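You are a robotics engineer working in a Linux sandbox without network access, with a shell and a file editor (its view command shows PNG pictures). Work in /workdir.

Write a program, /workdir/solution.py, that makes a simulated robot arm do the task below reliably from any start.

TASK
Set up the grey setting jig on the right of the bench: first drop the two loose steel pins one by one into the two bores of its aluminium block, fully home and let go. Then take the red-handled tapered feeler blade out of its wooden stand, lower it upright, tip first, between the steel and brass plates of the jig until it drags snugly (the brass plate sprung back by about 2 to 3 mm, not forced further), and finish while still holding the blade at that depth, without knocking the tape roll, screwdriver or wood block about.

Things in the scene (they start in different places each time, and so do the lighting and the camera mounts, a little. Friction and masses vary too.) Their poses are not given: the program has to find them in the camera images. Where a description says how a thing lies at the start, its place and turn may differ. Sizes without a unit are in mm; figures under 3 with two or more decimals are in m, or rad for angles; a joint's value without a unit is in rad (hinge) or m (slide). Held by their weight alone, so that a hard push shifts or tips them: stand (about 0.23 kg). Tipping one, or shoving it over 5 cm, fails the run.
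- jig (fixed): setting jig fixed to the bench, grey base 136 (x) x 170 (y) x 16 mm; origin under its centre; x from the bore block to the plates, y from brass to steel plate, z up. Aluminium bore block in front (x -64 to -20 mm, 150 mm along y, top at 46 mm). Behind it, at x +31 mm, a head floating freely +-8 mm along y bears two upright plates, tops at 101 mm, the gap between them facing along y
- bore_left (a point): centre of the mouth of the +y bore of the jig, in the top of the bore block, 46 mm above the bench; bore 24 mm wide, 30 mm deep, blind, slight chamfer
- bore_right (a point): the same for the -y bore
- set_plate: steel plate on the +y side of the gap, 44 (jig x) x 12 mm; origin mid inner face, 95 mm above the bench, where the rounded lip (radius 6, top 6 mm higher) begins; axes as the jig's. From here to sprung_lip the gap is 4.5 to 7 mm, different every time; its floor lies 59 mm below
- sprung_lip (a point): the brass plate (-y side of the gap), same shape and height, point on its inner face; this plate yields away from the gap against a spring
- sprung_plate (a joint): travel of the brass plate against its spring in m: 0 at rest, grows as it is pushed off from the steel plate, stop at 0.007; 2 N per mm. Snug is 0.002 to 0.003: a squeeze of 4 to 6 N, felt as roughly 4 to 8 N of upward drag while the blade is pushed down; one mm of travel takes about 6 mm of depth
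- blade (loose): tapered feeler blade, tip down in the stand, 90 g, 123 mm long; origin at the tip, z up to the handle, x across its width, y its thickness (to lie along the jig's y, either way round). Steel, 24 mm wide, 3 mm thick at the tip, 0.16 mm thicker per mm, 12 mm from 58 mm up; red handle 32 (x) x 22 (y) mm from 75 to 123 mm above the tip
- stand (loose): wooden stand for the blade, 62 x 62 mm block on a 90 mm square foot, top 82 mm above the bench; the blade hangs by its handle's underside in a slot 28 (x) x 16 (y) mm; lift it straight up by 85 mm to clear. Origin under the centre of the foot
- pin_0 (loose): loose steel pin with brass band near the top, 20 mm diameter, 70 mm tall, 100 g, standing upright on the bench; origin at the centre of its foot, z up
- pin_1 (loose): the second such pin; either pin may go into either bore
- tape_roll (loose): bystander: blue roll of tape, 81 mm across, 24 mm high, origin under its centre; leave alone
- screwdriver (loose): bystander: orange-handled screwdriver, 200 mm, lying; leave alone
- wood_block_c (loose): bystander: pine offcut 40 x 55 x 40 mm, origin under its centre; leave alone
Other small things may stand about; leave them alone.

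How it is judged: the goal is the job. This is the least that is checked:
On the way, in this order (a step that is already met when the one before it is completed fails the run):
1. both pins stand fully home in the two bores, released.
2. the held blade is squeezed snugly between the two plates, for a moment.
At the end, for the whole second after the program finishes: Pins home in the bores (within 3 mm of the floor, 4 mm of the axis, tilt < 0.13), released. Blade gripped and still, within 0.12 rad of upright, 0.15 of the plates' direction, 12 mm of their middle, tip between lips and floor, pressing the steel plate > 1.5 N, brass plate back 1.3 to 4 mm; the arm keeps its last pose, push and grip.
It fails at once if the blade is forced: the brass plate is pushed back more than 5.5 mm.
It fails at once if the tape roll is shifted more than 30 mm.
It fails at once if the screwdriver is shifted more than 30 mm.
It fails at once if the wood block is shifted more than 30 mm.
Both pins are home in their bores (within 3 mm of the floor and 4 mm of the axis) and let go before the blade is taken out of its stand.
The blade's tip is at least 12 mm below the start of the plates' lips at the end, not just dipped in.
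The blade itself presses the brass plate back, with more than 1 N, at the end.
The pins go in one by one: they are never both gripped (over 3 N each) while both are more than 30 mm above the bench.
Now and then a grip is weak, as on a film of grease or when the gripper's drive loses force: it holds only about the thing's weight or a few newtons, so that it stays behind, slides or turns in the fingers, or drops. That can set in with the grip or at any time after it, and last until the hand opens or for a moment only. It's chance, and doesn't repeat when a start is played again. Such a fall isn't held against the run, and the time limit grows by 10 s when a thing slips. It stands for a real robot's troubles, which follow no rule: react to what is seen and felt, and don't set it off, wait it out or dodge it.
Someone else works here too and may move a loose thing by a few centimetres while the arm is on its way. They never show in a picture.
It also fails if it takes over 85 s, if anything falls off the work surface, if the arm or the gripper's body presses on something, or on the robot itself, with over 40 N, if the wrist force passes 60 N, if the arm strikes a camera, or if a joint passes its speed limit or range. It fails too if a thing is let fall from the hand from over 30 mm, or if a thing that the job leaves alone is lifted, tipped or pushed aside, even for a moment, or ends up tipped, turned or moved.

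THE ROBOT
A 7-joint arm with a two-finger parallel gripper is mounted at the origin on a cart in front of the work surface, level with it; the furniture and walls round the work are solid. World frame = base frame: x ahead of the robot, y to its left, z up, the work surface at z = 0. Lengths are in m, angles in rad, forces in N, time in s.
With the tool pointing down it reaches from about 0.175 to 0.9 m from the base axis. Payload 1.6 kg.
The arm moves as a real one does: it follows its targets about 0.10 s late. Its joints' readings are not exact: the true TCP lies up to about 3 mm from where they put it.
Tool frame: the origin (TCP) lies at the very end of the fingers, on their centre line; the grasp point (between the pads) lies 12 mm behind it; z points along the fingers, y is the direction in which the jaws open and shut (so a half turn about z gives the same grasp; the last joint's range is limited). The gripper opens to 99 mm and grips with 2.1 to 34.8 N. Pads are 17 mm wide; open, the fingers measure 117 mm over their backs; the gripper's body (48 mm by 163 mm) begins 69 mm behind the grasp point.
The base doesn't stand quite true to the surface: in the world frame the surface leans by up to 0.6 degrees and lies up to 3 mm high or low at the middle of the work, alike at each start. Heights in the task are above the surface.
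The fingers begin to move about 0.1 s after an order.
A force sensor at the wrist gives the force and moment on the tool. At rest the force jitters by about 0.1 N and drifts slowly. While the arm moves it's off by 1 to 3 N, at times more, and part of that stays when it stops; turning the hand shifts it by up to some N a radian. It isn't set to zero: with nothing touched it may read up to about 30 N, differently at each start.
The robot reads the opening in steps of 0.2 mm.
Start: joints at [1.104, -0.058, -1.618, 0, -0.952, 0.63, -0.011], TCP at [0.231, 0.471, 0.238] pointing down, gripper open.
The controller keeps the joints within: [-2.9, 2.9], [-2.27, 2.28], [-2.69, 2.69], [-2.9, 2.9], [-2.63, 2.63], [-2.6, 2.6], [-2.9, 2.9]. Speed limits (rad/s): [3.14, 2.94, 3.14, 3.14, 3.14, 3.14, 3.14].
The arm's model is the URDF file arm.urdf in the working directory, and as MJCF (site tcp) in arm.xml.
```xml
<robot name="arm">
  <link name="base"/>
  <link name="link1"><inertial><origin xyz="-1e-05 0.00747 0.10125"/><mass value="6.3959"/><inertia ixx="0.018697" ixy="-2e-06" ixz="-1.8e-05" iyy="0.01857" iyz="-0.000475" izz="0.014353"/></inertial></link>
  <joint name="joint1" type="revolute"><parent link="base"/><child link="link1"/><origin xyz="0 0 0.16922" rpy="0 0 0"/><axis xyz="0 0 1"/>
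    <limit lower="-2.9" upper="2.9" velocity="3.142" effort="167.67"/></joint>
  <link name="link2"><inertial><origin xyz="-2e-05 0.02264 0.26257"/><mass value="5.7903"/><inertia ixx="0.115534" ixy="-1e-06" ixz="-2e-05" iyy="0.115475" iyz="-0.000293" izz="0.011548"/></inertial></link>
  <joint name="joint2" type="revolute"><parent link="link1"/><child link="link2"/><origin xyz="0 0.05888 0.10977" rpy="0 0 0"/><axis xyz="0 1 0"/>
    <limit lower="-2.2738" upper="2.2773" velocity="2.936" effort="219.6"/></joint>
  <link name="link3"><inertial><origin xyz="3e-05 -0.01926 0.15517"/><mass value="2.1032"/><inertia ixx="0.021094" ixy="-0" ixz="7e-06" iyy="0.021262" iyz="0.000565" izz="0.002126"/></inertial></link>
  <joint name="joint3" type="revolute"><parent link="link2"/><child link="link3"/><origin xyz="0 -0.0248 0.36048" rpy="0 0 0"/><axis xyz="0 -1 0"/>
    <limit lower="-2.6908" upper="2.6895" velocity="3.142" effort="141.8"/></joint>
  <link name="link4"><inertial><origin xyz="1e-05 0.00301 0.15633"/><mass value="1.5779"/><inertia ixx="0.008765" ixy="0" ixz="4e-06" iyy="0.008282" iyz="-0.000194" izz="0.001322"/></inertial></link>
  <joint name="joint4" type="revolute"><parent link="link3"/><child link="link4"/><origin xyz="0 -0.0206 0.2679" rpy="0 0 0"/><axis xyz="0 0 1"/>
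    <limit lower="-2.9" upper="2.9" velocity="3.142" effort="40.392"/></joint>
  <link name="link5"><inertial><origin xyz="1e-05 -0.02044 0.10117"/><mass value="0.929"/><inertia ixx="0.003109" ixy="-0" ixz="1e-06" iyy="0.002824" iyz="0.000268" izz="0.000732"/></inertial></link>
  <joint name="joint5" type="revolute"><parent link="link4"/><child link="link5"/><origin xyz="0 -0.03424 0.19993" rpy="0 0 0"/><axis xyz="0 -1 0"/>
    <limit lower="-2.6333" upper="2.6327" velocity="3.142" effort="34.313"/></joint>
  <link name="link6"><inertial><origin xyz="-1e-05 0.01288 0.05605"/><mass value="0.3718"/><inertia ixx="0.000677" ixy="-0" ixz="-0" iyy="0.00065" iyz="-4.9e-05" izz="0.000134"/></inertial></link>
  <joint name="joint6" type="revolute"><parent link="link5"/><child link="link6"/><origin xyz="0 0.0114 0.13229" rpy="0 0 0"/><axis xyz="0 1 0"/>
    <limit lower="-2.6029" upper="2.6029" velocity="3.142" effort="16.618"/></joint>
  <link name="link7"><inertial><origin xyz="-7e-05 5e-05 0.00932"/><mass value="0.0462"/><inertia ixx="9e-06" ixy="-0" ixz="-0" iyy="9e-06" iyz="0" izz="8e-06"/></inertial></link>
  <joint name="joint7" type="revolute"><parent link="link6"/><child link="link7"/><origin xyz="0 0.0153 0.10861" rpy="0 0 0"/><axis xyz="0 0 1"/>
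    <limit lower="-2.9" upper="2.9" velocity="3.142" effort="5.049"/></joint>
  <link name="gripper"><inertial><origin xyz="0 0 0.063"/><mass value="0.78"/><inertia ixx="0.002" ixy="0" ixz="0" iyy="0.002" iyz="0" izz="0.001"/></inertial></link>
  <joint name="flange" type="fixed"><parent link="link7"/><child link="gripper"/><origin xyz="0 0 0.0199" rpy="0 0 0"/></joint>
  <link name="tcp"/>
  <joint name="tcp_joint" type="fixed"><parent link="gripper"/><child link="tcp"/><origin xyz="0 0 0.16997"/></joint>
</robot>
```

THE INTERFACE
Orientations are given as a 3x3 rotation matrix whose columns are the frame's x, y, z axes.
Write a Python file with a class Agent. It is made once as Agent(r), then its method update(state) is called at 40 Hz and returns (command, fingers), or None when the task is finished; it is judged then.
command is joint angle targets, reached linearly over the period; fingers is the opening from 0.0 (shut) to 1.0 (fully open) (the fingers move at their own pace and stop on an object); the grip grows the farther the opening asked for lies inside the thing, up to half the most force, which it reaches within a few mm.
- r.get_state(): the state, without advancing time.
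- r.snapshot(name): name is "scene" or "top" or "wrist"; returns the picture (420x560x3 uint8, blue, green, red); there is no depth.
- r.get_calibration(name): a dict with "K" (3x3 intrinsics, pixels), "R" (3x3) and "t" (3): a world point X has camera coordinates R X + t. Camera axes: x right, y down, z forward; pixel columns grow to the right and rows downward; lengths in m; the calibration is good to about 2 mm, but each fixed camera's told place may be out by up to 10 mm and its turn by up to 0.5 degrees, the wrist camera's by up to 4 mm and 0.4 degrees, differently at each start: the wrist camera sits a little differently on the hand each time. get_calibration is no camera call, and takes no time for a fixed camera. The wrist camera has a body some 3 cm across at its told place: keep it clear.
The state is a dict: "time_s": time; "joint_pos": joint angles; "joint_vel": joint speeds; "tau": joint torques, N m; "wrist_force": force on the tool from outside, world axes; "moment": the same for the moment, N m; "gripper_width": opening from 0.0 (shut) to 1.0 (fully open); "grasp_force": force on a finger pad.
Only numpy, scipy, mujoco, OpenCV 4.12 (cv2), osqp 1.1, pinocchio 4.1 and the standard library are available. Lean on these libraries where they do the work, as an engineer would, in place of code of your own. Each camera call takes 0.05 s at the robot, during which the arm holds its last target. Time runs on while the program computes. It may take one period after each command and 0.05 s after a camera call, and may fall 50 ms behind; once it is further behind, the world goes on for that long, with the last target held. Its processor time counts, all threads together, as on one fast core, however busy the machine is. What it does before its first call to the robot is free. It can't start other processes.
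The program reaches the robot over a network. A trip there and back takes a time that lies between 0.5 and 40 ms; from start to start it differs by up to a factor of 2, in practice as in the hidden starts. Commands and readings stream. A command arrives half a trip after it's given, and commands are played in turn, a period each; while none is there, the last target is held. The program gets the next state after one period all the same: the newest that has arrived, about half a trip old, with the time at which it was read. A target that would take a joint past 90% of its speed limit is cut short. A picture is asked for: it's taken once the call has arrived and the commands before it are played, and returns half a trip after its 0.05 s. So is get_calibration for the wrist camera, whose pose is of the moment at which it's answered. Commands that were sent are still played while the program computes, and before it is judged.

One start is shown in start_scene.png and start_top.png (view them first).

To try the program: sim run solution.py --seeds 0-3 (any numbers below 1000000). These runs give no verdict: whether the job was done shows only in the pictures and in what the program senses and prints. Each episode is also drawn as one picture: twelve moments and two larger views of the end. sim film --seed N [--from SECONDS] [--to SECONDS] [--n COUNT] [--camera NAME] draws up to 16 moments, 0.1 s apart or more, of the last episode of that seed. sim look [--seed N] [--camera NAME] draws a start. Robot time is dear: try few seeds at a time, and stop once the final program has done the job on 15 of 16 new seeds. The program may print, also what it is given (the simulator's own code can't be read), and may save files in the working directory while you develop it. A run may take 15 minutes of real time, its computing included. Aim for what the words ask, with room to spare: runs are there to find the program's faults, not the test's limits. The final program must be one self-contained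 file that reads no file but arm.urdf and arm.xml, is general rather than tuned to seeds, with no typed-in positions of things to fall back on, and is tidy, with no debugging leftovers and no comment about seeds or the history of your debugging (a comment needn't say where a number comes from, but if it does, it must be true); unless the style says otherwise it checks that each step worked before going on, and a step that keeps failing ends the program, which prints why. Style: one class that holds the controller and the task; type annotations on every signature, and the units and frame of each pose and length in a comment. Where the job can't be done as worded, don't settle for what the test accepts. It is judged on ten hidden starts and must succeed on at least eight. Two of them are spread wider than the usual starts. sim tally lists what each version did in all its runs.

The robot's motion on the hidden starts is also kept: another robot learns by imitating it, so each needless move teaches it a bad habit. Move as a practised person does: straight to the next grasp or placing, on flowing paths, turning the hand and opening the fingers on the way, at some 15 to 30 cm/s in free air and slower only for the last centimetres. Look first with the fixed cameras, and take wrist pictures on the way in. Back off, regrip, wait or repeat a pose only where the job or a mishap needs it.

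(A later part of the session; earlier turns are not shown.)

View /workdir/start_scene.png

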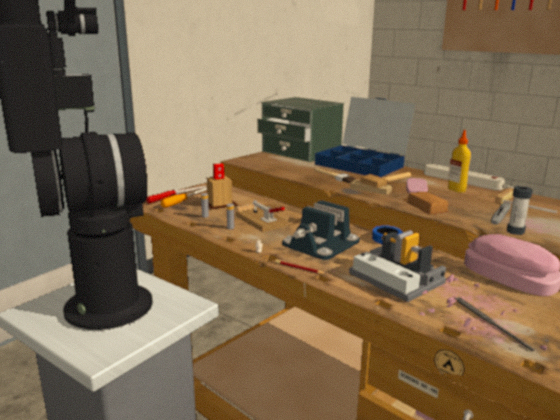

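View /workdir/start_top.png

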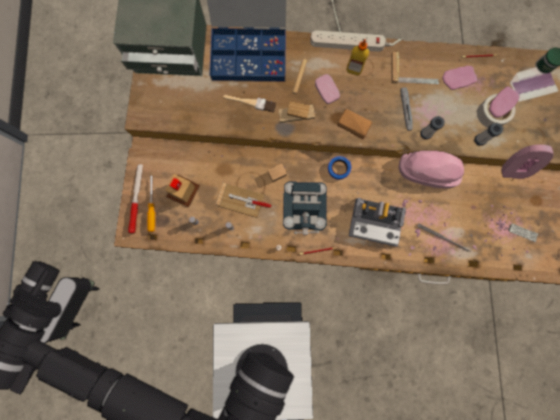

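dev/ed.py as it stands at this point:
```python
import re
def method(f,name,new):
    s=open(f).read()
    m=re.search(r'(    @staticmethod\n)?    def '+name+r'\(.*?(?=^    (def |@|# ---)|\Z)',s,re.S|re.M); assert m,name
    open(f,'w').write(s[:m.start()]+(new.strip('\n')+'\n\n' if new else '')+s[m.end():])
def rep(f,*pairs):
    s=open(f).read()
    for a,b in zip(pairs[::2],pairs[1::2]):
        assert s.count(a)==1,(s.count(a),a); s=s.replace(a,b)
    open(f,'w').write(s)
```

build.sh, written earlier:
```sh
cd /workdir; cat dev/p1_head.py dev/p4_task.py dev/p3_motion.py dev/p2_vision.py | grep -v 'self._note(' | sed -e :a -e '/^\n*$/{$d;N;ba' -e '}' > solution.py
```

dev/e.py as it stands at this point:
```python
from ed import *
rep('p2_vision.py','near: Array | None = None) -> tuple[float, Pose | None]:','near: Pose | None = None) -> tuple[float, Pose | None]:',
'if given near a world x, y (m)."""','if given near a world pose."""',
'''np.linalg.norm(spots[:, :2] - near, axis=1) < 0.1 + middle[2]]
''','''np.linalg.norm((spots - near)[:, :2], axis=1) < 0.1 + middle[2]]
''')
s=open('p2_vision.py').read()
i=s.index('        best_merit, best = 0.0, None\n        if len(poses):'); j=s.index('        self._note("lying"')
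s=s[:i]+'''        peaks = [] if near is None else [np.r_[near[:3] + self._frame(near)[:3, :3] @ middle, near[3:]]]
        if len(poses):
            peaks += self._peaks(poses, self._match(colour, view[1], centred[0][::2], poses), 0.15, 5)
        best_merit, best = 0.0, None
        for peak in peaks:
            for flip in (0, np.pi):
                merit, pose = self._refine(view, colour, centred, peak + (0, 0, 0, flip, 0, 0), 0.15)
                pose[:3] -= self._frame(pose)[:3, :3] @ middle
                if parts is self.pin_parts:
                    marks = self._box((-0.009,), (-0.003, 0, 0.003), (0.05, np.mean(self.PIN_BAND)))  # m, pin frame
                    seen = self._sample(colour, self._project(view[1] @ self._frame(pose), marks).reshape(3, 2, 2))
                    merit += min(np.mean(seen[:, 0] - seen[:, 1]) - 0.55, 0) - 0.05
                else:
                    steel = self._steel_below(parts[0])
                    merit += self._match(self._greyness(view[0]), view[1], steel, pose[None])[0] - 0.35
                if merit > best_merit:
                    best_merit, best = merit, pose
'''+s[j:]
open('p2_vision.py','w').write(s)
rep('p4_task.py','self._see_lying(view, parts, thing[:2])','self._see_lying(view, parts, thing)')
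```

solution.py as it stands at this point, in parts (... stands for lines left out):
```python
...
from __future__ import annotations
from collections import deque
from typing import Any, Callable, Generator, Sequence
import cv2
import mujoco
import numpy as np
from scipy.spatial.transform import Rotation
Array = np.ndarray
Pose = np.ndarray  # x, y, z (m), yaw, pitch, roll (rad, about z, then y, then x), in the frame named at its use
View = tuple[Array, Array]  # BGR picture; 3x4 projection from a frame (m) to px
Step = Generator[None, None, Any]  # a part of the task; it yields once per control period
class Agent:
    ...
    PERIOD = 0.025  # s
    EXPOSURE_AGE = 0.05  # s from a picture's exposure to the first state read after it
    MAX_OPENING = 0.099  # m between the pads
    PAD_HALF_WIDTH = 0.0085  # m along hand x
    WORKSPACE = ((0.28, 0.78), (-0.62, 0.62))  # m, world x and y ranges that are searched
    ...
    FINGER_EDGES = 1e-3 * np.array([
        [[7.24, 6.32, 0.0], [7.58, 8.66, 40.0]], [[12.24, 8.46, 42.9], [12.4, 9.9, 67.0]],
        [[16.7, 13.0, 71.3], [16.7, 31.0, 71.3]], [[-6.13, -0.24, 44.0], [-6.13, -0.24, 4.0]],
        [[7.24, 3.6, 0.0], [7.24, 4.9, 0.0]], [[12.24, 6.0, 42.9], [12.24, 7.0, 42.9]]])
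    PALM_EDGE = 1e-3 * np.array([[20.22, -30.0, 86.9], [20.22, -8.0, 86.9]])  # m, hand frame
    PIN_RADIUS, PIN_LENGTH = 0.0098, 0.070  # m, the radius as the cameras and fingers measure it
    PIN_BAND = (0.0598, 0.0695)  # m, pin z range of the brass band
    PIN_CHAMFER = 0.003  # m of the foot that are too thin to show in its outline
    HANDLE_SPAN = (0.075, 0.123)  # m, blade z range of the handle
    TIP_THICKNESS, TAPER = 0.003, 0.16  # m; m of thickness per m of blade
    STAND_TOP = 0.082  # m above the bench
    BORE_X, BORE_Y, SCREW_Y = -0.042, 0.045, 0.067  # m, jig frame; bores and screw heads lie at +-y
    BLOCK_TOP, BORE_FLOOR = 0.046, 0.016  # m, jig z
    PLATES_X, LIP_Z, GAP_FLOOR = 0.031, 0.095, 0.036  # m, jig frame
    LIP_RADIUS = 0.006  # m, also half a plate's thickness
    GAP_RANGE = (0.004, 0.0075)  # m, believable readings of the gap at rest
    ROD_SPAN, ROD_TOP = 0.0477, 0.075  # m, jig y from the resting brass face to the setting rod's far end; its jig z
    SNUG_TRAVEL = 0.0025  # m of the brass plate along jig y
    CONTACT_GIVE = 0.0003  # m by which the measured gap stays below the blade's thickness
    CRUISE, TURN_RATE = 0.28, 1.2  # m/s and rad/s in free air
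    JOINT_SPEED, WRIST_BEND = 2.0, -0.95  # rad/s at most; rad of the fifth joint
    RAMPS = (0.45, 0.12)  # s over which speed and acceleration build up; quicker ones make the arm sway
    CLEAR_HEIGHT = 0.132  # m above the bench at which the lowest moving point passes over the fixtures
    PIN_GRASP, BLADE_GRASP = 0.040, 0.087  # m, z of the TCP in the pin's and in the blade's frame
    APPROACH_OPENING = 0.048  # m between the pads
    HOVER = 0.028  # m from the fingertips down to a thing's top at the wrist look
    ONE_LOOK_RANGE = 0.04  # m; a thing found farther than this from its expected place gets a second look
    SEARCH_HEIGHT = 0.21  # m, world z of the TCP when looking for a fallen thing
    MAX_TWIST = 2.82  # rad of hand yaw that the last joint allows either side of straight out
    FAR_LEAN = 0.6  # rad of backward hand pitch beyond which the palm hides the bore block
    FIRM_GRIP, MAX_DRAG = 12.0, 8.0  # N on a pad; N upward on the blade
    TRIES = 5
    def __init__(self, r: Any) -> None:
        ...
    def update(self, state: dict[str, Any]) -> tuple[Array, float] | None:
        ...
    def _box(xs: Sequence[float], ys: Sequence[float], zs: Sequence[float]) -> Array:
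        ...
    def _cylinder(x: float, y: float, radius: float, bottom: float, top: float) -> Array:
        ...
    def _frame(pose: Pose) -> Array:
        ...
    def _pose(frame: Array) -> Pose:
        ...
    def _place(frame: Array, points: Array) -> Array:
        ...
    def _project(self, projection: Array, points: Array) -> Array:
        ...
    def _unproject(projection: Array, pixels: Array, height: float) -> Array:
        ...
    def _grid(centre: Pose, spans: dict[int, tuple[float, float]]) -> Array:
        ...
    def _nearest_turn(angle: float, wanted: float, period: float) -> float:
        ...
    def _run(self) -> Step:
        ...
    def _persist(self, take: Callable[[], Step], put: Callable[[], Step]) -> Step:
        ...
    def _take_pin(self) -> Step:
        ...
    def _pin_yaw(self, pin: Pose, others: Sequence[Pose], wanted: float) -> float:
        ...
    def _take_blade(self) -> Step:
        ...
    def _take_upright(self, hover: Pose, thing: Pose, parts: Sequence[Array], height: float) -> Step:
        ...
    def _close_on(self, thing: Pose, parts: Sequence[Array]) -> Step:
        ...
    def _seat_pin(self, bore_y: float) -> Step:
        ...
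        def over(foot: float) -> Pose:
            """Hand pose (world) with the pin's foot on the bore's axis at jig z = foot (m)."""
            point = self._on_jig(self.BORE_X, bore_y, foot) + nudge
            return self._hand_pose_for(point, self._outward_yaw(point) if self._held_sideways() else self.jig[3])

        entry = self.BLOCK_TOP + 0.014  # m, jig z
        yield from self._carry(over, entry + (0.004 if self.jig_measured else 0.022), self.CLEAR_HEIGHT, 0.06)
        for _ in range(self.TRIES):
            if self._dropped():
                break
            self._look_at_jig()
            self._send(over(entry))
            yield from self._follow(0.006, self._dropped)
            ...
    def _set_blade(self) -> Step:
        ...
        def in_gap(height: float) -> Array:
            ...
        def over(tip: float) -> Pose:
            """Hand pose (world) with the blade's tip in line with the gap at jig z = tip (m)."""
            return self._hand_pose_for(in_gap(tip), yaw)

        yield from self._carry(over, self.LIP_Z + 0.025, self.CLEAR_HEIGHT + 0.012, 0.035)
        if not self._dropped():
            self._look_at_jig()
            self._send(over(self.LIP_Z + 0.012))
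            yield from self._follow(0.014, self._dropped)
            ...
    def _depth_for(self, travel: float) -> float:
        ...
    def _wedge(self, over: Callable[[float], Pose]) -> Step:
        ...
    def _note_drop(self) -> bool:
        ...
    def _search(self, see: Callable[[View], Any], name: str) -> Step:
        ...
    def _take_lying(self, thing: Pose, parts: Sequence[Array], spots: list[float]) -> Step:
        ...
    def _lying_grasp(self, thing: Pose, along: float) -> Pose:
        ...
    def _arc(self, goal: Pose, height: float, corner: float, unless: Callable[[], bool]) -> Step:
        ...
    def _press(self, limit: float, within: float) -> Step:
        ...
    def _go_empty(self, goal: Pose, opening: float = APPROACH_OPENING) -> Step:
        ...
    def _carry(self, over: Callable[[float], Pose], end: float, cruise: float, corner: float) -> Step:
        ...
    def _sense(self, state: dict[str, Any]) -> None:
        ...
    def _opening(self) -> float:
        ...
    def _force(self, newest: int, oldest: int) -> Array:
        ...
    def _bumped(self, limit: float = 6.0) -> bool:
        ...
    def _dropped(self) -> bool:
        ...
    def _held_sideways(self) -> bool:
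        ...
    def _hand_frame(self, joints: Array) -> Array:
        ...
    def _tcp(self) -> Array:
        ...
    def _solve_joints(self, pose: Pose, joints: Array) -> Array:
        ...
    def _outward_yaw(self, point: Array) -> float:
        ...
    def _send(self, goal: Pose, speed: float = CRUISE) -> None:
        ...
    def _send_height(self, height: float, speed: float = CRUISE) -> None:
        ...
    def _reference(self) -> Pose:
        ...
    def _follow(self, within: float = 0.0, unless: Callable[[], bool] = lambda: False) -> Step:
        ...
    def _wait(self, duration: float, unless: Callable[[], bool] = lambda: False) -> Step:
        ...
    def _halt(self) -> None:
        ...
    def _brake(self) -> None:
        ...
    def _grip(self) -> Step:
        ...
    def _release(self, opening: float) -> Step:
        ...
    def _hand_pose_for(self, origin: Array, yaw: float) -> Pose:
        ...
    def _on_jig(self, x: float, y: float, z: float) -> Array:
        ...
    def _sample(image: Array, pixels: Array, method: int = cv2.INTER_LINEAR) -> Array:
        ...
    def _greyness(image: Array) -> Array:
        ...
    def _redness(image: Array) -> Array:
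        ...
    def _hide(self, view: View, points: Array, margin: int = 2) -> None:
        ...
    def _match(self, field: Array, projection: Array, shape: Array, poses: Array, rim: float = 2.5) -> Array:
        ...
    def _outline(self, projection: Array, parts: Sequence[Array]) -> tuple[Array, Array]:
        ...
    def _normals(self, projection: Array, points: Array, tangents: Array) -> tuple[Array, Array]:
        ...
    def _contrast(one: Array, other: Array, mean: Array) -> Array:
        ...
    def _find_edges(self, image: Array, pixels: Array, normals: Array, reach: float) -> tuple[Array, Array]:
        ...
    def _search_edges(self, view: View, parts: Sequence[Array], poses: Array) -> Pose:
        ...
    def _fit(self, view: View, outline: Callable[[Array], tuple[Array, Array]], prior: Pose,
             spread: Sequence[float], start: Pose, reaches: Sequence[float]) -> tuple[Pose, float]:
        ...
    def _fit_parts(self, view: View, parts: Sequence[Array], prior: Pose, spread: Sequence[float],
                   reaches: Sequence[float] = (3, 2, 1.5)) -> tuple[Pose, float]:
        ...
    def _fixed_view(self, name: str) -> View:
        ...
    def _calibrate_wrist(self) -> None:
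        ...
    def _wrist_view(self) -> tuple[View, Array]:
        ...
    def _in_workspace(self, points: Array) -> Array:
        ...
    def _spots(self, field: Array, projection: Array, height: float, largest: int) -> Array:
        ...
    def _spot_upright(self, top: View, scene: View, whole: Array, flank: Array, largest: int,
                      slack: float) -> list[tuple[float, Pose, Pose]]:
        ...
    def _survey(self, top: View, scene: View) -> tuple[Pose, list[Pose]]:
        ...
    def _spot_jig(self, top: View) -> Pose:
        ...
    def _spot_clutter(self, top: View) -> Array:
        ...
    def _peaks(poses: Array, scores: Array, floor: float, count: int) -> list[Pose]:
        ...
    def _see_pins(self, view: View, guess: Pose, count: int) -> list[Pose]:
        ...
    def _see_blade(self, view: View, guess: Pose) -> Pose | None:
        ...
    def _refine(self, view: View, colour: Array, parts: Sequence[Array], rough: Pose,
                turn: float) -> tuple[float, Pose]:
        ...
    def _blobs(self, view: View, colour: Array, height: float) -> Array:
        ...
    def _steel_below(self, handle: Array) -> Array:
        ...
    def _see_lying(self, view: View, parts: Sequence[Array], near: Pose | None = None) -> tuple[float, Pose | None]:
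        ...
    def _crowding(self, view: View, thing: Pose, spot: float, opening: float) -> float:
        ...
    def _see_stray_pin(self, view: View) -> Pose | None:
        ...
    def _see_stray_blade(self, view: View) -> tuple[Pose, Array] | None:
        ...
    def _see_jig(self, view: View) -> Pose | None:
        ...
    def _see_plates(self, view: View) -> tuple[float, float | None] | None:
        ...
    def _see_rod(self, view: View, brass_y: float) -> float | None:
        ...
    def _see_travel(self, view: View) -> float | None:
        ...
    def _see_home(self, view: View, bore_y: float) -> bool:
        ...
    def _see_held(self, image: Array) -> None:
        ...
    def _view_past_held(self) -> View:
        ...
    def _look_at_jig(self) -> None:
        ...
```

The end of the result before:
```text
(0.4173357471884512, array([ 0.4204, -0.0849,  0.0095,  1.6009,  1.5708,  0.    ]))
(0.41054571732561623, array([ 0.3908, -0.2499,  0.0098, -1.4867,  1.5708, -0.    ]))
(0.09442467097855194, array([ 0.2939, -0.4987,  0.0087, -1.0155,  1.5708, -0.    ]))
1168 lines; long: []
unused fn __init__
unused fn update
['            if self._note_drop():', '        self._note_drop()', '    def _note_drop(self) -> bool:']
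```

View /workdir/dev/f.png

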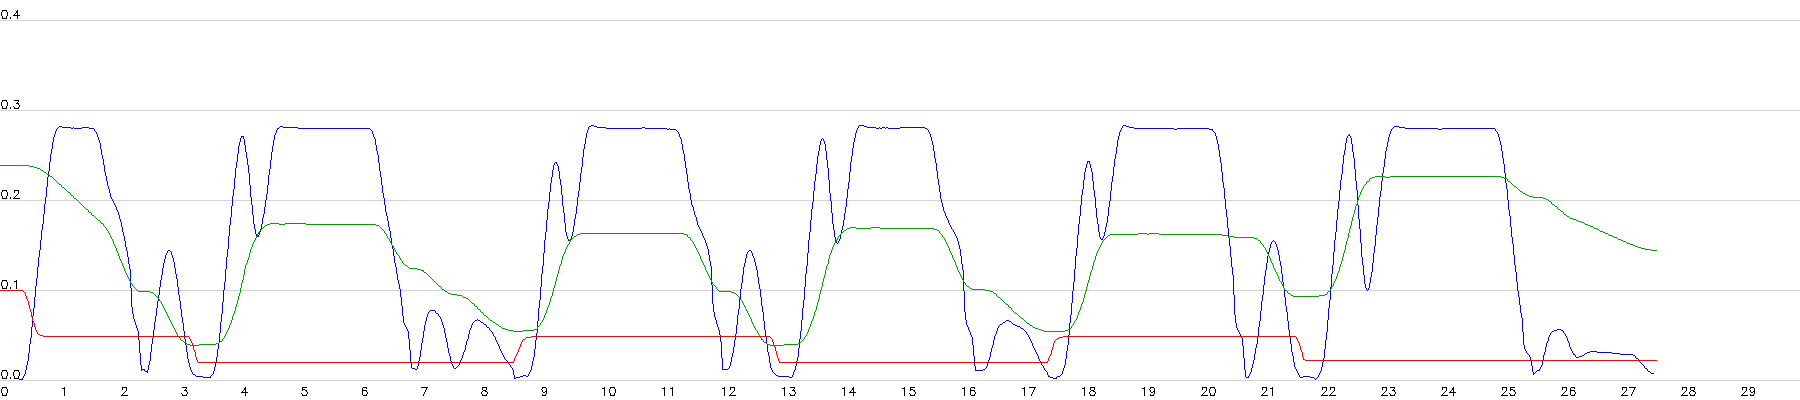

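```bash
cd /workdir/dev; cat > e.py <<'EOF'
from ed import *
rep('p4_task.py','yield from self._follow(0.006, self._dropped)','yield from self._follow(0.014, self._dropped)')
EOF
python3 e.py; cd ..; sh dev/build.sh; md5sum solution.py; sim run solution.py --seeds 300-303
```

```text
00a83fe3623ef2a4c61dd94084225bb2  solution.py
seed 300: ran (29.92 s)
  peaks (forces smoothed over 0.04 s; joint_speed as a share of its limit): {'wrist_N': 2.05, 'joint_speed': 0.2}; upsets: ['pin_0 was moved 15 mm at 1.6 s']
  printed:
    Done: blade 30 mm deep, brass plate back 2.5 mm by picture and depth
seed 301: ran (30.57 s)
  peaks (forces smoothed over 0.04 s; joint_speed as a share of its limit): {'wrist_N': 2.14, 'joint_speed': 0.23}; upsets: ['pin_0 was moved 23 mm at 1.7 s']
  printed:
    13.4 s: the pin slipped out of the fingers
    Done: blade 29 mm deep, brass plate back 2.6 mm by picture and depth
seed 302: ran (28.77 s, 0.17 s of it while the program computed)
  peaks (forces smoothed over 0.04 s; joint_speed as a share of its limit): {'wrist_N': 1.76, 'joint_speed': 0.21}; upsets: ['pin_0 was moved 35 mm at 1.6 s']
  printed:
    Done: blade 35 mm deep, brass plate back 2.5 mm by picture and depth
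seed 303: ran (28.8 s)
  peaks (forces smoothed over 0.04 s; joint_speed as a share of its limit): {'wrist_N': 2.19, 'joint_speed': 0.2}
  printed:
    Done: blade 29 mm deep, brass plate back 2.8 mm by picture and depth
seed 300 drawn, picture: /workdir/pics/film_66_300.png
seed 301 drawn, picture: /workdir/pics/film_66_301.png
seed 302 drawn, picture: /workdir/pics/film_66_302.png
seed 303 drawn, picture: /workdir/pics/film_66_303.png
4 run
```

View /workdir/pics/film_66_301.png

```bash
cd /workdir; python3 -c "import cv2;print(cv2.imread('pics/film_66_301.png').shape)"; sim run solution.py --seeds 304-307 | sed 's/peaks (.*): //'
```

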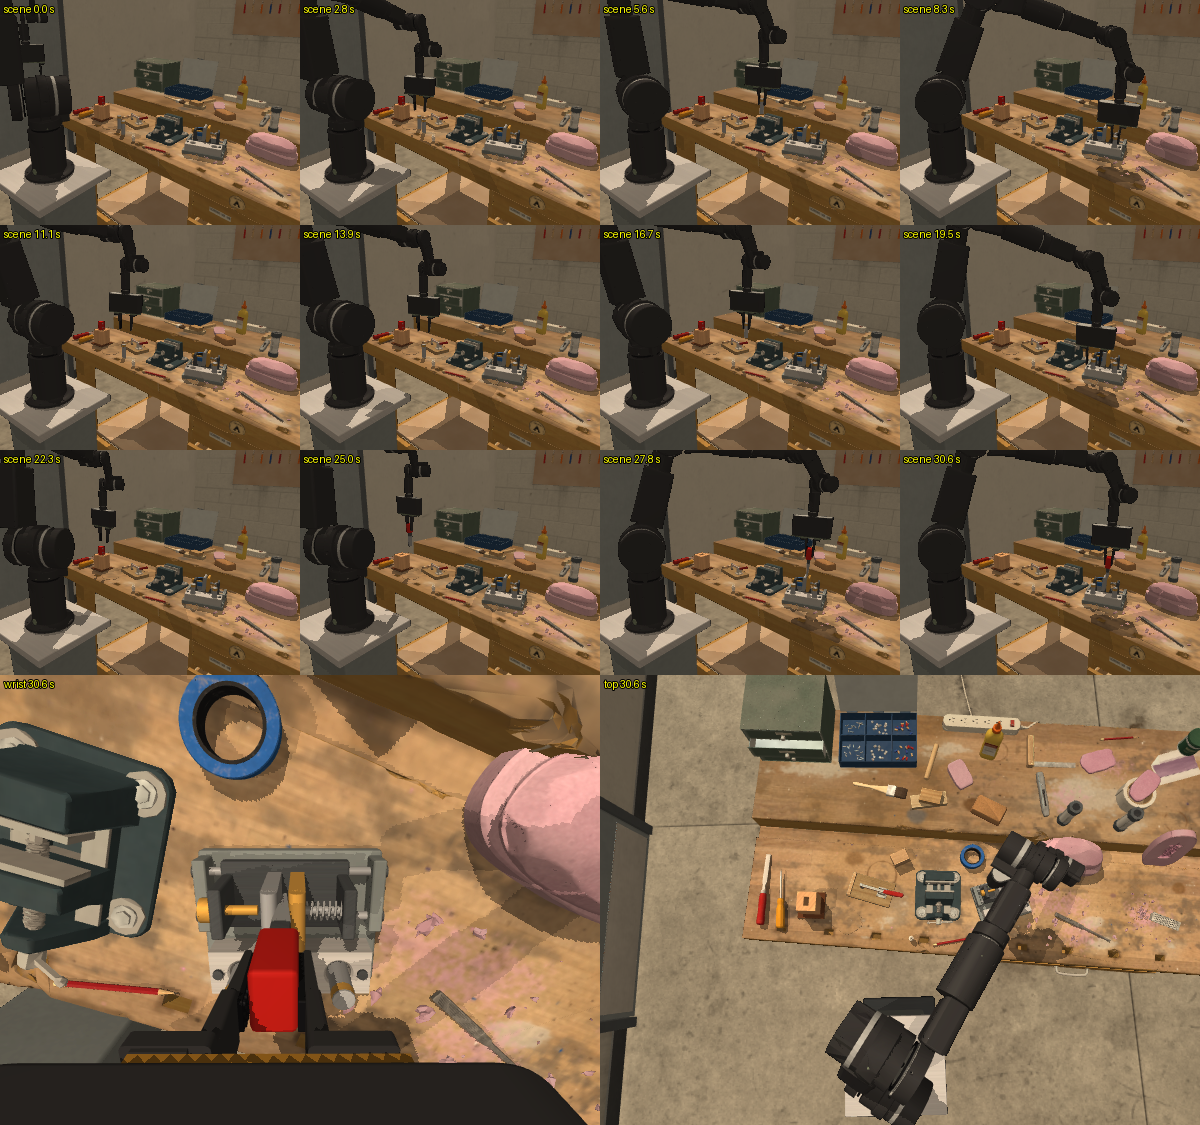

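```text
(1125, 1200, 3)
seed 304: ran (28.38 s)
  {'wrist_N': 1.74, 'joint_speed': 0.23}
  printed:
    Done: blade 33 mm deep, brass plate back 2.4 mm by picture and depth
seed 305: ran (28.95 s)
  {'wrist_N': 1.75, 'joint_speed': 0.21}; upsets: ['pin_0 was moved 32 mm at 1.5 s']
  printed:
    Done: blade 38 mm deep, brass plate back 2.5 mm by picture and depth
seed 306: ran (28.4 s)
  {'wrist_N': 1.81, 'joint_speed': 0.24}; upsets: ['pin_0 was moved 31 mm at 1.5 s']
  printed:
    Done: blade 27 mm deep, brass plate back 2.6 mm by picture and depth
seed 307: ran (28.56 s)
  {'wrist_N': 1.86, 'joint_speed': 0.21}
  printed:
    Done: blade 31 mm deep, brass plate back 2.4 mm by picture and depth
seed 304 drawn, picture: /workdir/pics/film_70_304.png
seed 305 drawn, picture: /workdir/pics/film_70_305.png
seed 306 drawn, picture: /workdir/pics/film_70_306.png
seed 307 drawn, picture: /workdir/pics/film_70_307.png
4 run
```

```bash
cd /workdir; sim run solution.py --seeds 308-311 | sed 's/peaks (.*): //'
```

```text
seed 308: ran (27.9 s)
  {'wrist_N': 2.04, 'joint_speed': 0.21}; upsets: ['pin_0 was moved 21 mm at 1.7 s']
  printed:
    Done: blade 32 mm deep, brass plate back 2.6 mm by picture and depth
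seed 309: ran (29.1 s)
  {'wrist_N': 2.02, 'joint_speed': 0.21}
  printed:
    Done: blade 39 mm deep, brass plate back 2.4 mm by picture and depth
seed 310: ran (27.17 s)
  {'wrist_N': 2.16, 'joint_speed': 0.2}
  printed:
    Done: blade 28 mm deep, brass plate back 2.7 mm by picture and depth
seed 311: ran (28.77 s)
  {'wrist_N': 1.88, 'joint_speed': 0.24}
  printed:
    Done: blade 27 mm deep, brass plate back 2.5 mm by picture and depth
seed 308 drawn, picture: /workdir/pics/film_74_308.png
seed 309 drawn, picture: /workdir/pics/film_74_309.png
seed 310 drawn, picture: /workdir/pics/film_74_310.png
seed 311 drawn, picture: /workdir/pics/film_74_311.png
4 run
```

```bash
cd /workdir; sim run solution.py --seeds 312-315 | sed 's/peaks (.*): //'; python3 - <<'EOF'
import cv2,glob,numpy as np
T=[]
for s in range(300,316):
    im=cv2.imread(sorted(glob.glob(f'pics/film_*_{s}.png'))[-1])
    t=np.hstack([im[815:1055,170:410],cv2.resize(im[545:625,1065:1145],(240,240),interpolation=cv2.INTER_CUBIC)]); t=(255*(t/255)**.75).astype('u1'); cv2.putText(t,str(s),(4,18),0,.6,(0,255,0),2); T.append(t)
cv2.imwrite('dev/m.png',np.vstack([np.hstack(T[i:i+4]) for i in range(0,16,4)]))
EOF
```

View /workdir/dev/m.png

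```text
seed 312: ran (28.48 s)
  {'wrist_N': 2.11, 'joint_speed': 0.21}; upsets: ['pin_0 was moved 31 mm at 2.1 s']
  printed:
    Done: blade 36 mm deep, brass plate back 2.4 mm by picture and depth
seed 313: ran (27.92 s)
  {'wrist_N': 2.06, 'joint_speed': 0.2}; upsets: ['pin_0 was moved 16 mm at 1.4 s']
  printed:
    Done: blade 39 mm deep, brass plate back 2.4 mm by picture and depth
seed 314: ran (30.23 s)
  {'wrist_N': 1.95, 'joint_speed': 0.2}; upsets: ['pin_0 was moved 18 mm at 1.7 s']
  printed:
    Done: blade 27 mm deep, brass plate back 2.5 mm by picture and depth
seed 315: ran (28.92 s)
  {'wrist_N': 2.14, 'joint_speed': 0.2}
  printed:
    Done: blade 35 mm deep, brass plate back 2.6 mm by picture and depth
seed 312 drawn, picture: /workdir/pics/film_78_312.png
seed 313 drawn, picture: /workdir/pics/film_78_313.png
seed 314 drawn, picture: /workdir/pics/film_78_314.png
seed 315 drawn, picture: /workdir/pics/film_78_315.png
4 run
```

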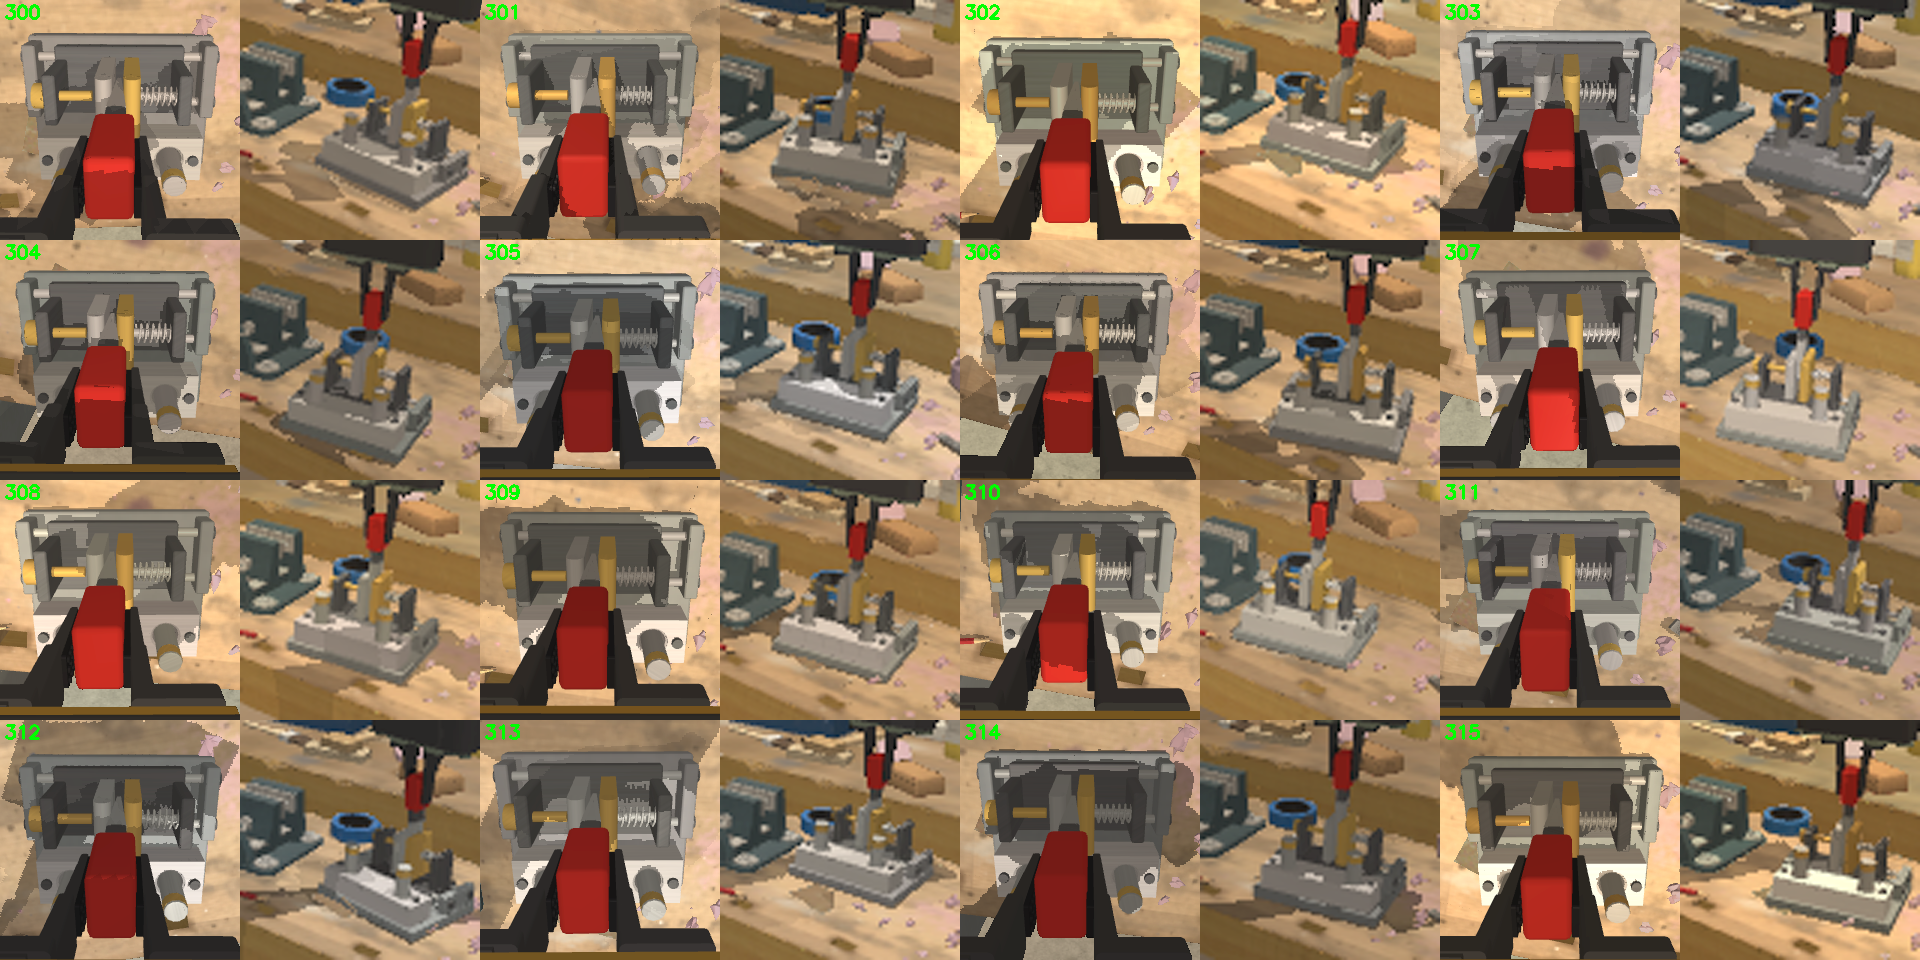

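```bash
cd /workdir; md5sum solution.py; sim tally | cut -c1-220 | tail -50; grep -n "open(\|print(\|from_xml" solution.py
```

```text
00a83fe3623ef2a4c61dd94084225bb2  solution.py
versions 1-8: 39 runs
version 9, dev/trial.py: 3 runs, on seeds 12-14; peak wrist force 19 N, highest fall 110 mm, largest shift of a thing to be left alone 1 mm
version 10, dev/trial.py: 2 runs, on seeds 12-13; peak wrist force 40 N, highest fall 104 mm, largest shift of a thing to be left alone 8 mm
version 11, dev/trial.py: 3 runs, on seeds 12-14; peak wrist force 33 N, highest fall 109 mm, largest shift of a thing to be left alone 0 mm
version 12, dev/trial.py: 1 runs, on seeds 12; peak wrist force 3 N, highest fall 104 mm, largest shift of a thing to be left alone 0 mm
version 13, dev/trial.py: 2 runs, on seeds 15-16; peak wrist force 16 N, highest fall 121 mm, largest shift of a thing to be left alone 0 mm
version 14, dev/trial.py: 3 runs, on seeds 205,208,214; peak wrist force 5 N, highest fall 1 mm, largest shift of a thing to be left alone 0 mm
version 15, dev/trial.py: 3 runs, on seeds 17,208,220; peak wrist force 2 N, highest fall 1 mm, largest shift of a thing to be left alone 0 mm
version 16, dev/trial.py: 3 runs, on seeds 13,214,220; peak wrist force 2 N, highest fall 1 mm, largest shift of a thing to be left alone 0 mm
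version 17, dev/trial.py: 1 runs, on seeds 18; peak wrist force 2 N, highest fall 1 mm, largest shift of a thing to be left alone 0 mm
version 18, dev/trial.py: 1 runs, on seeds 19; peak wrist force 2 N, highest fall 0 mm, largest shift of a thing to be left alone 0 mm
version 19, dev/trial.py: 1 runs, on seeds 20; peak wrist force 2 N, highest fall 129 mm, largest shift of a thing to be left alone 3 mm
version 20, solution.py as it stands: 16 runs, on seeds 300-315; peak wrist force 2 N, highest fall 1 mm, largest shift of a thing to be left alone 0 mm
72:        self.model = mujoco.MjModel.from_xml_path("arm.xml")
131:            print(f"Giving up: {reason}")
214:            print(f"{self.state['time_s']:.1f} s: {trouble}")
401:                print(f"Done: blade {1000 * depth:.0f} mm deep, brass plate back {1000 * travel:.1f} mm by {source}")
```

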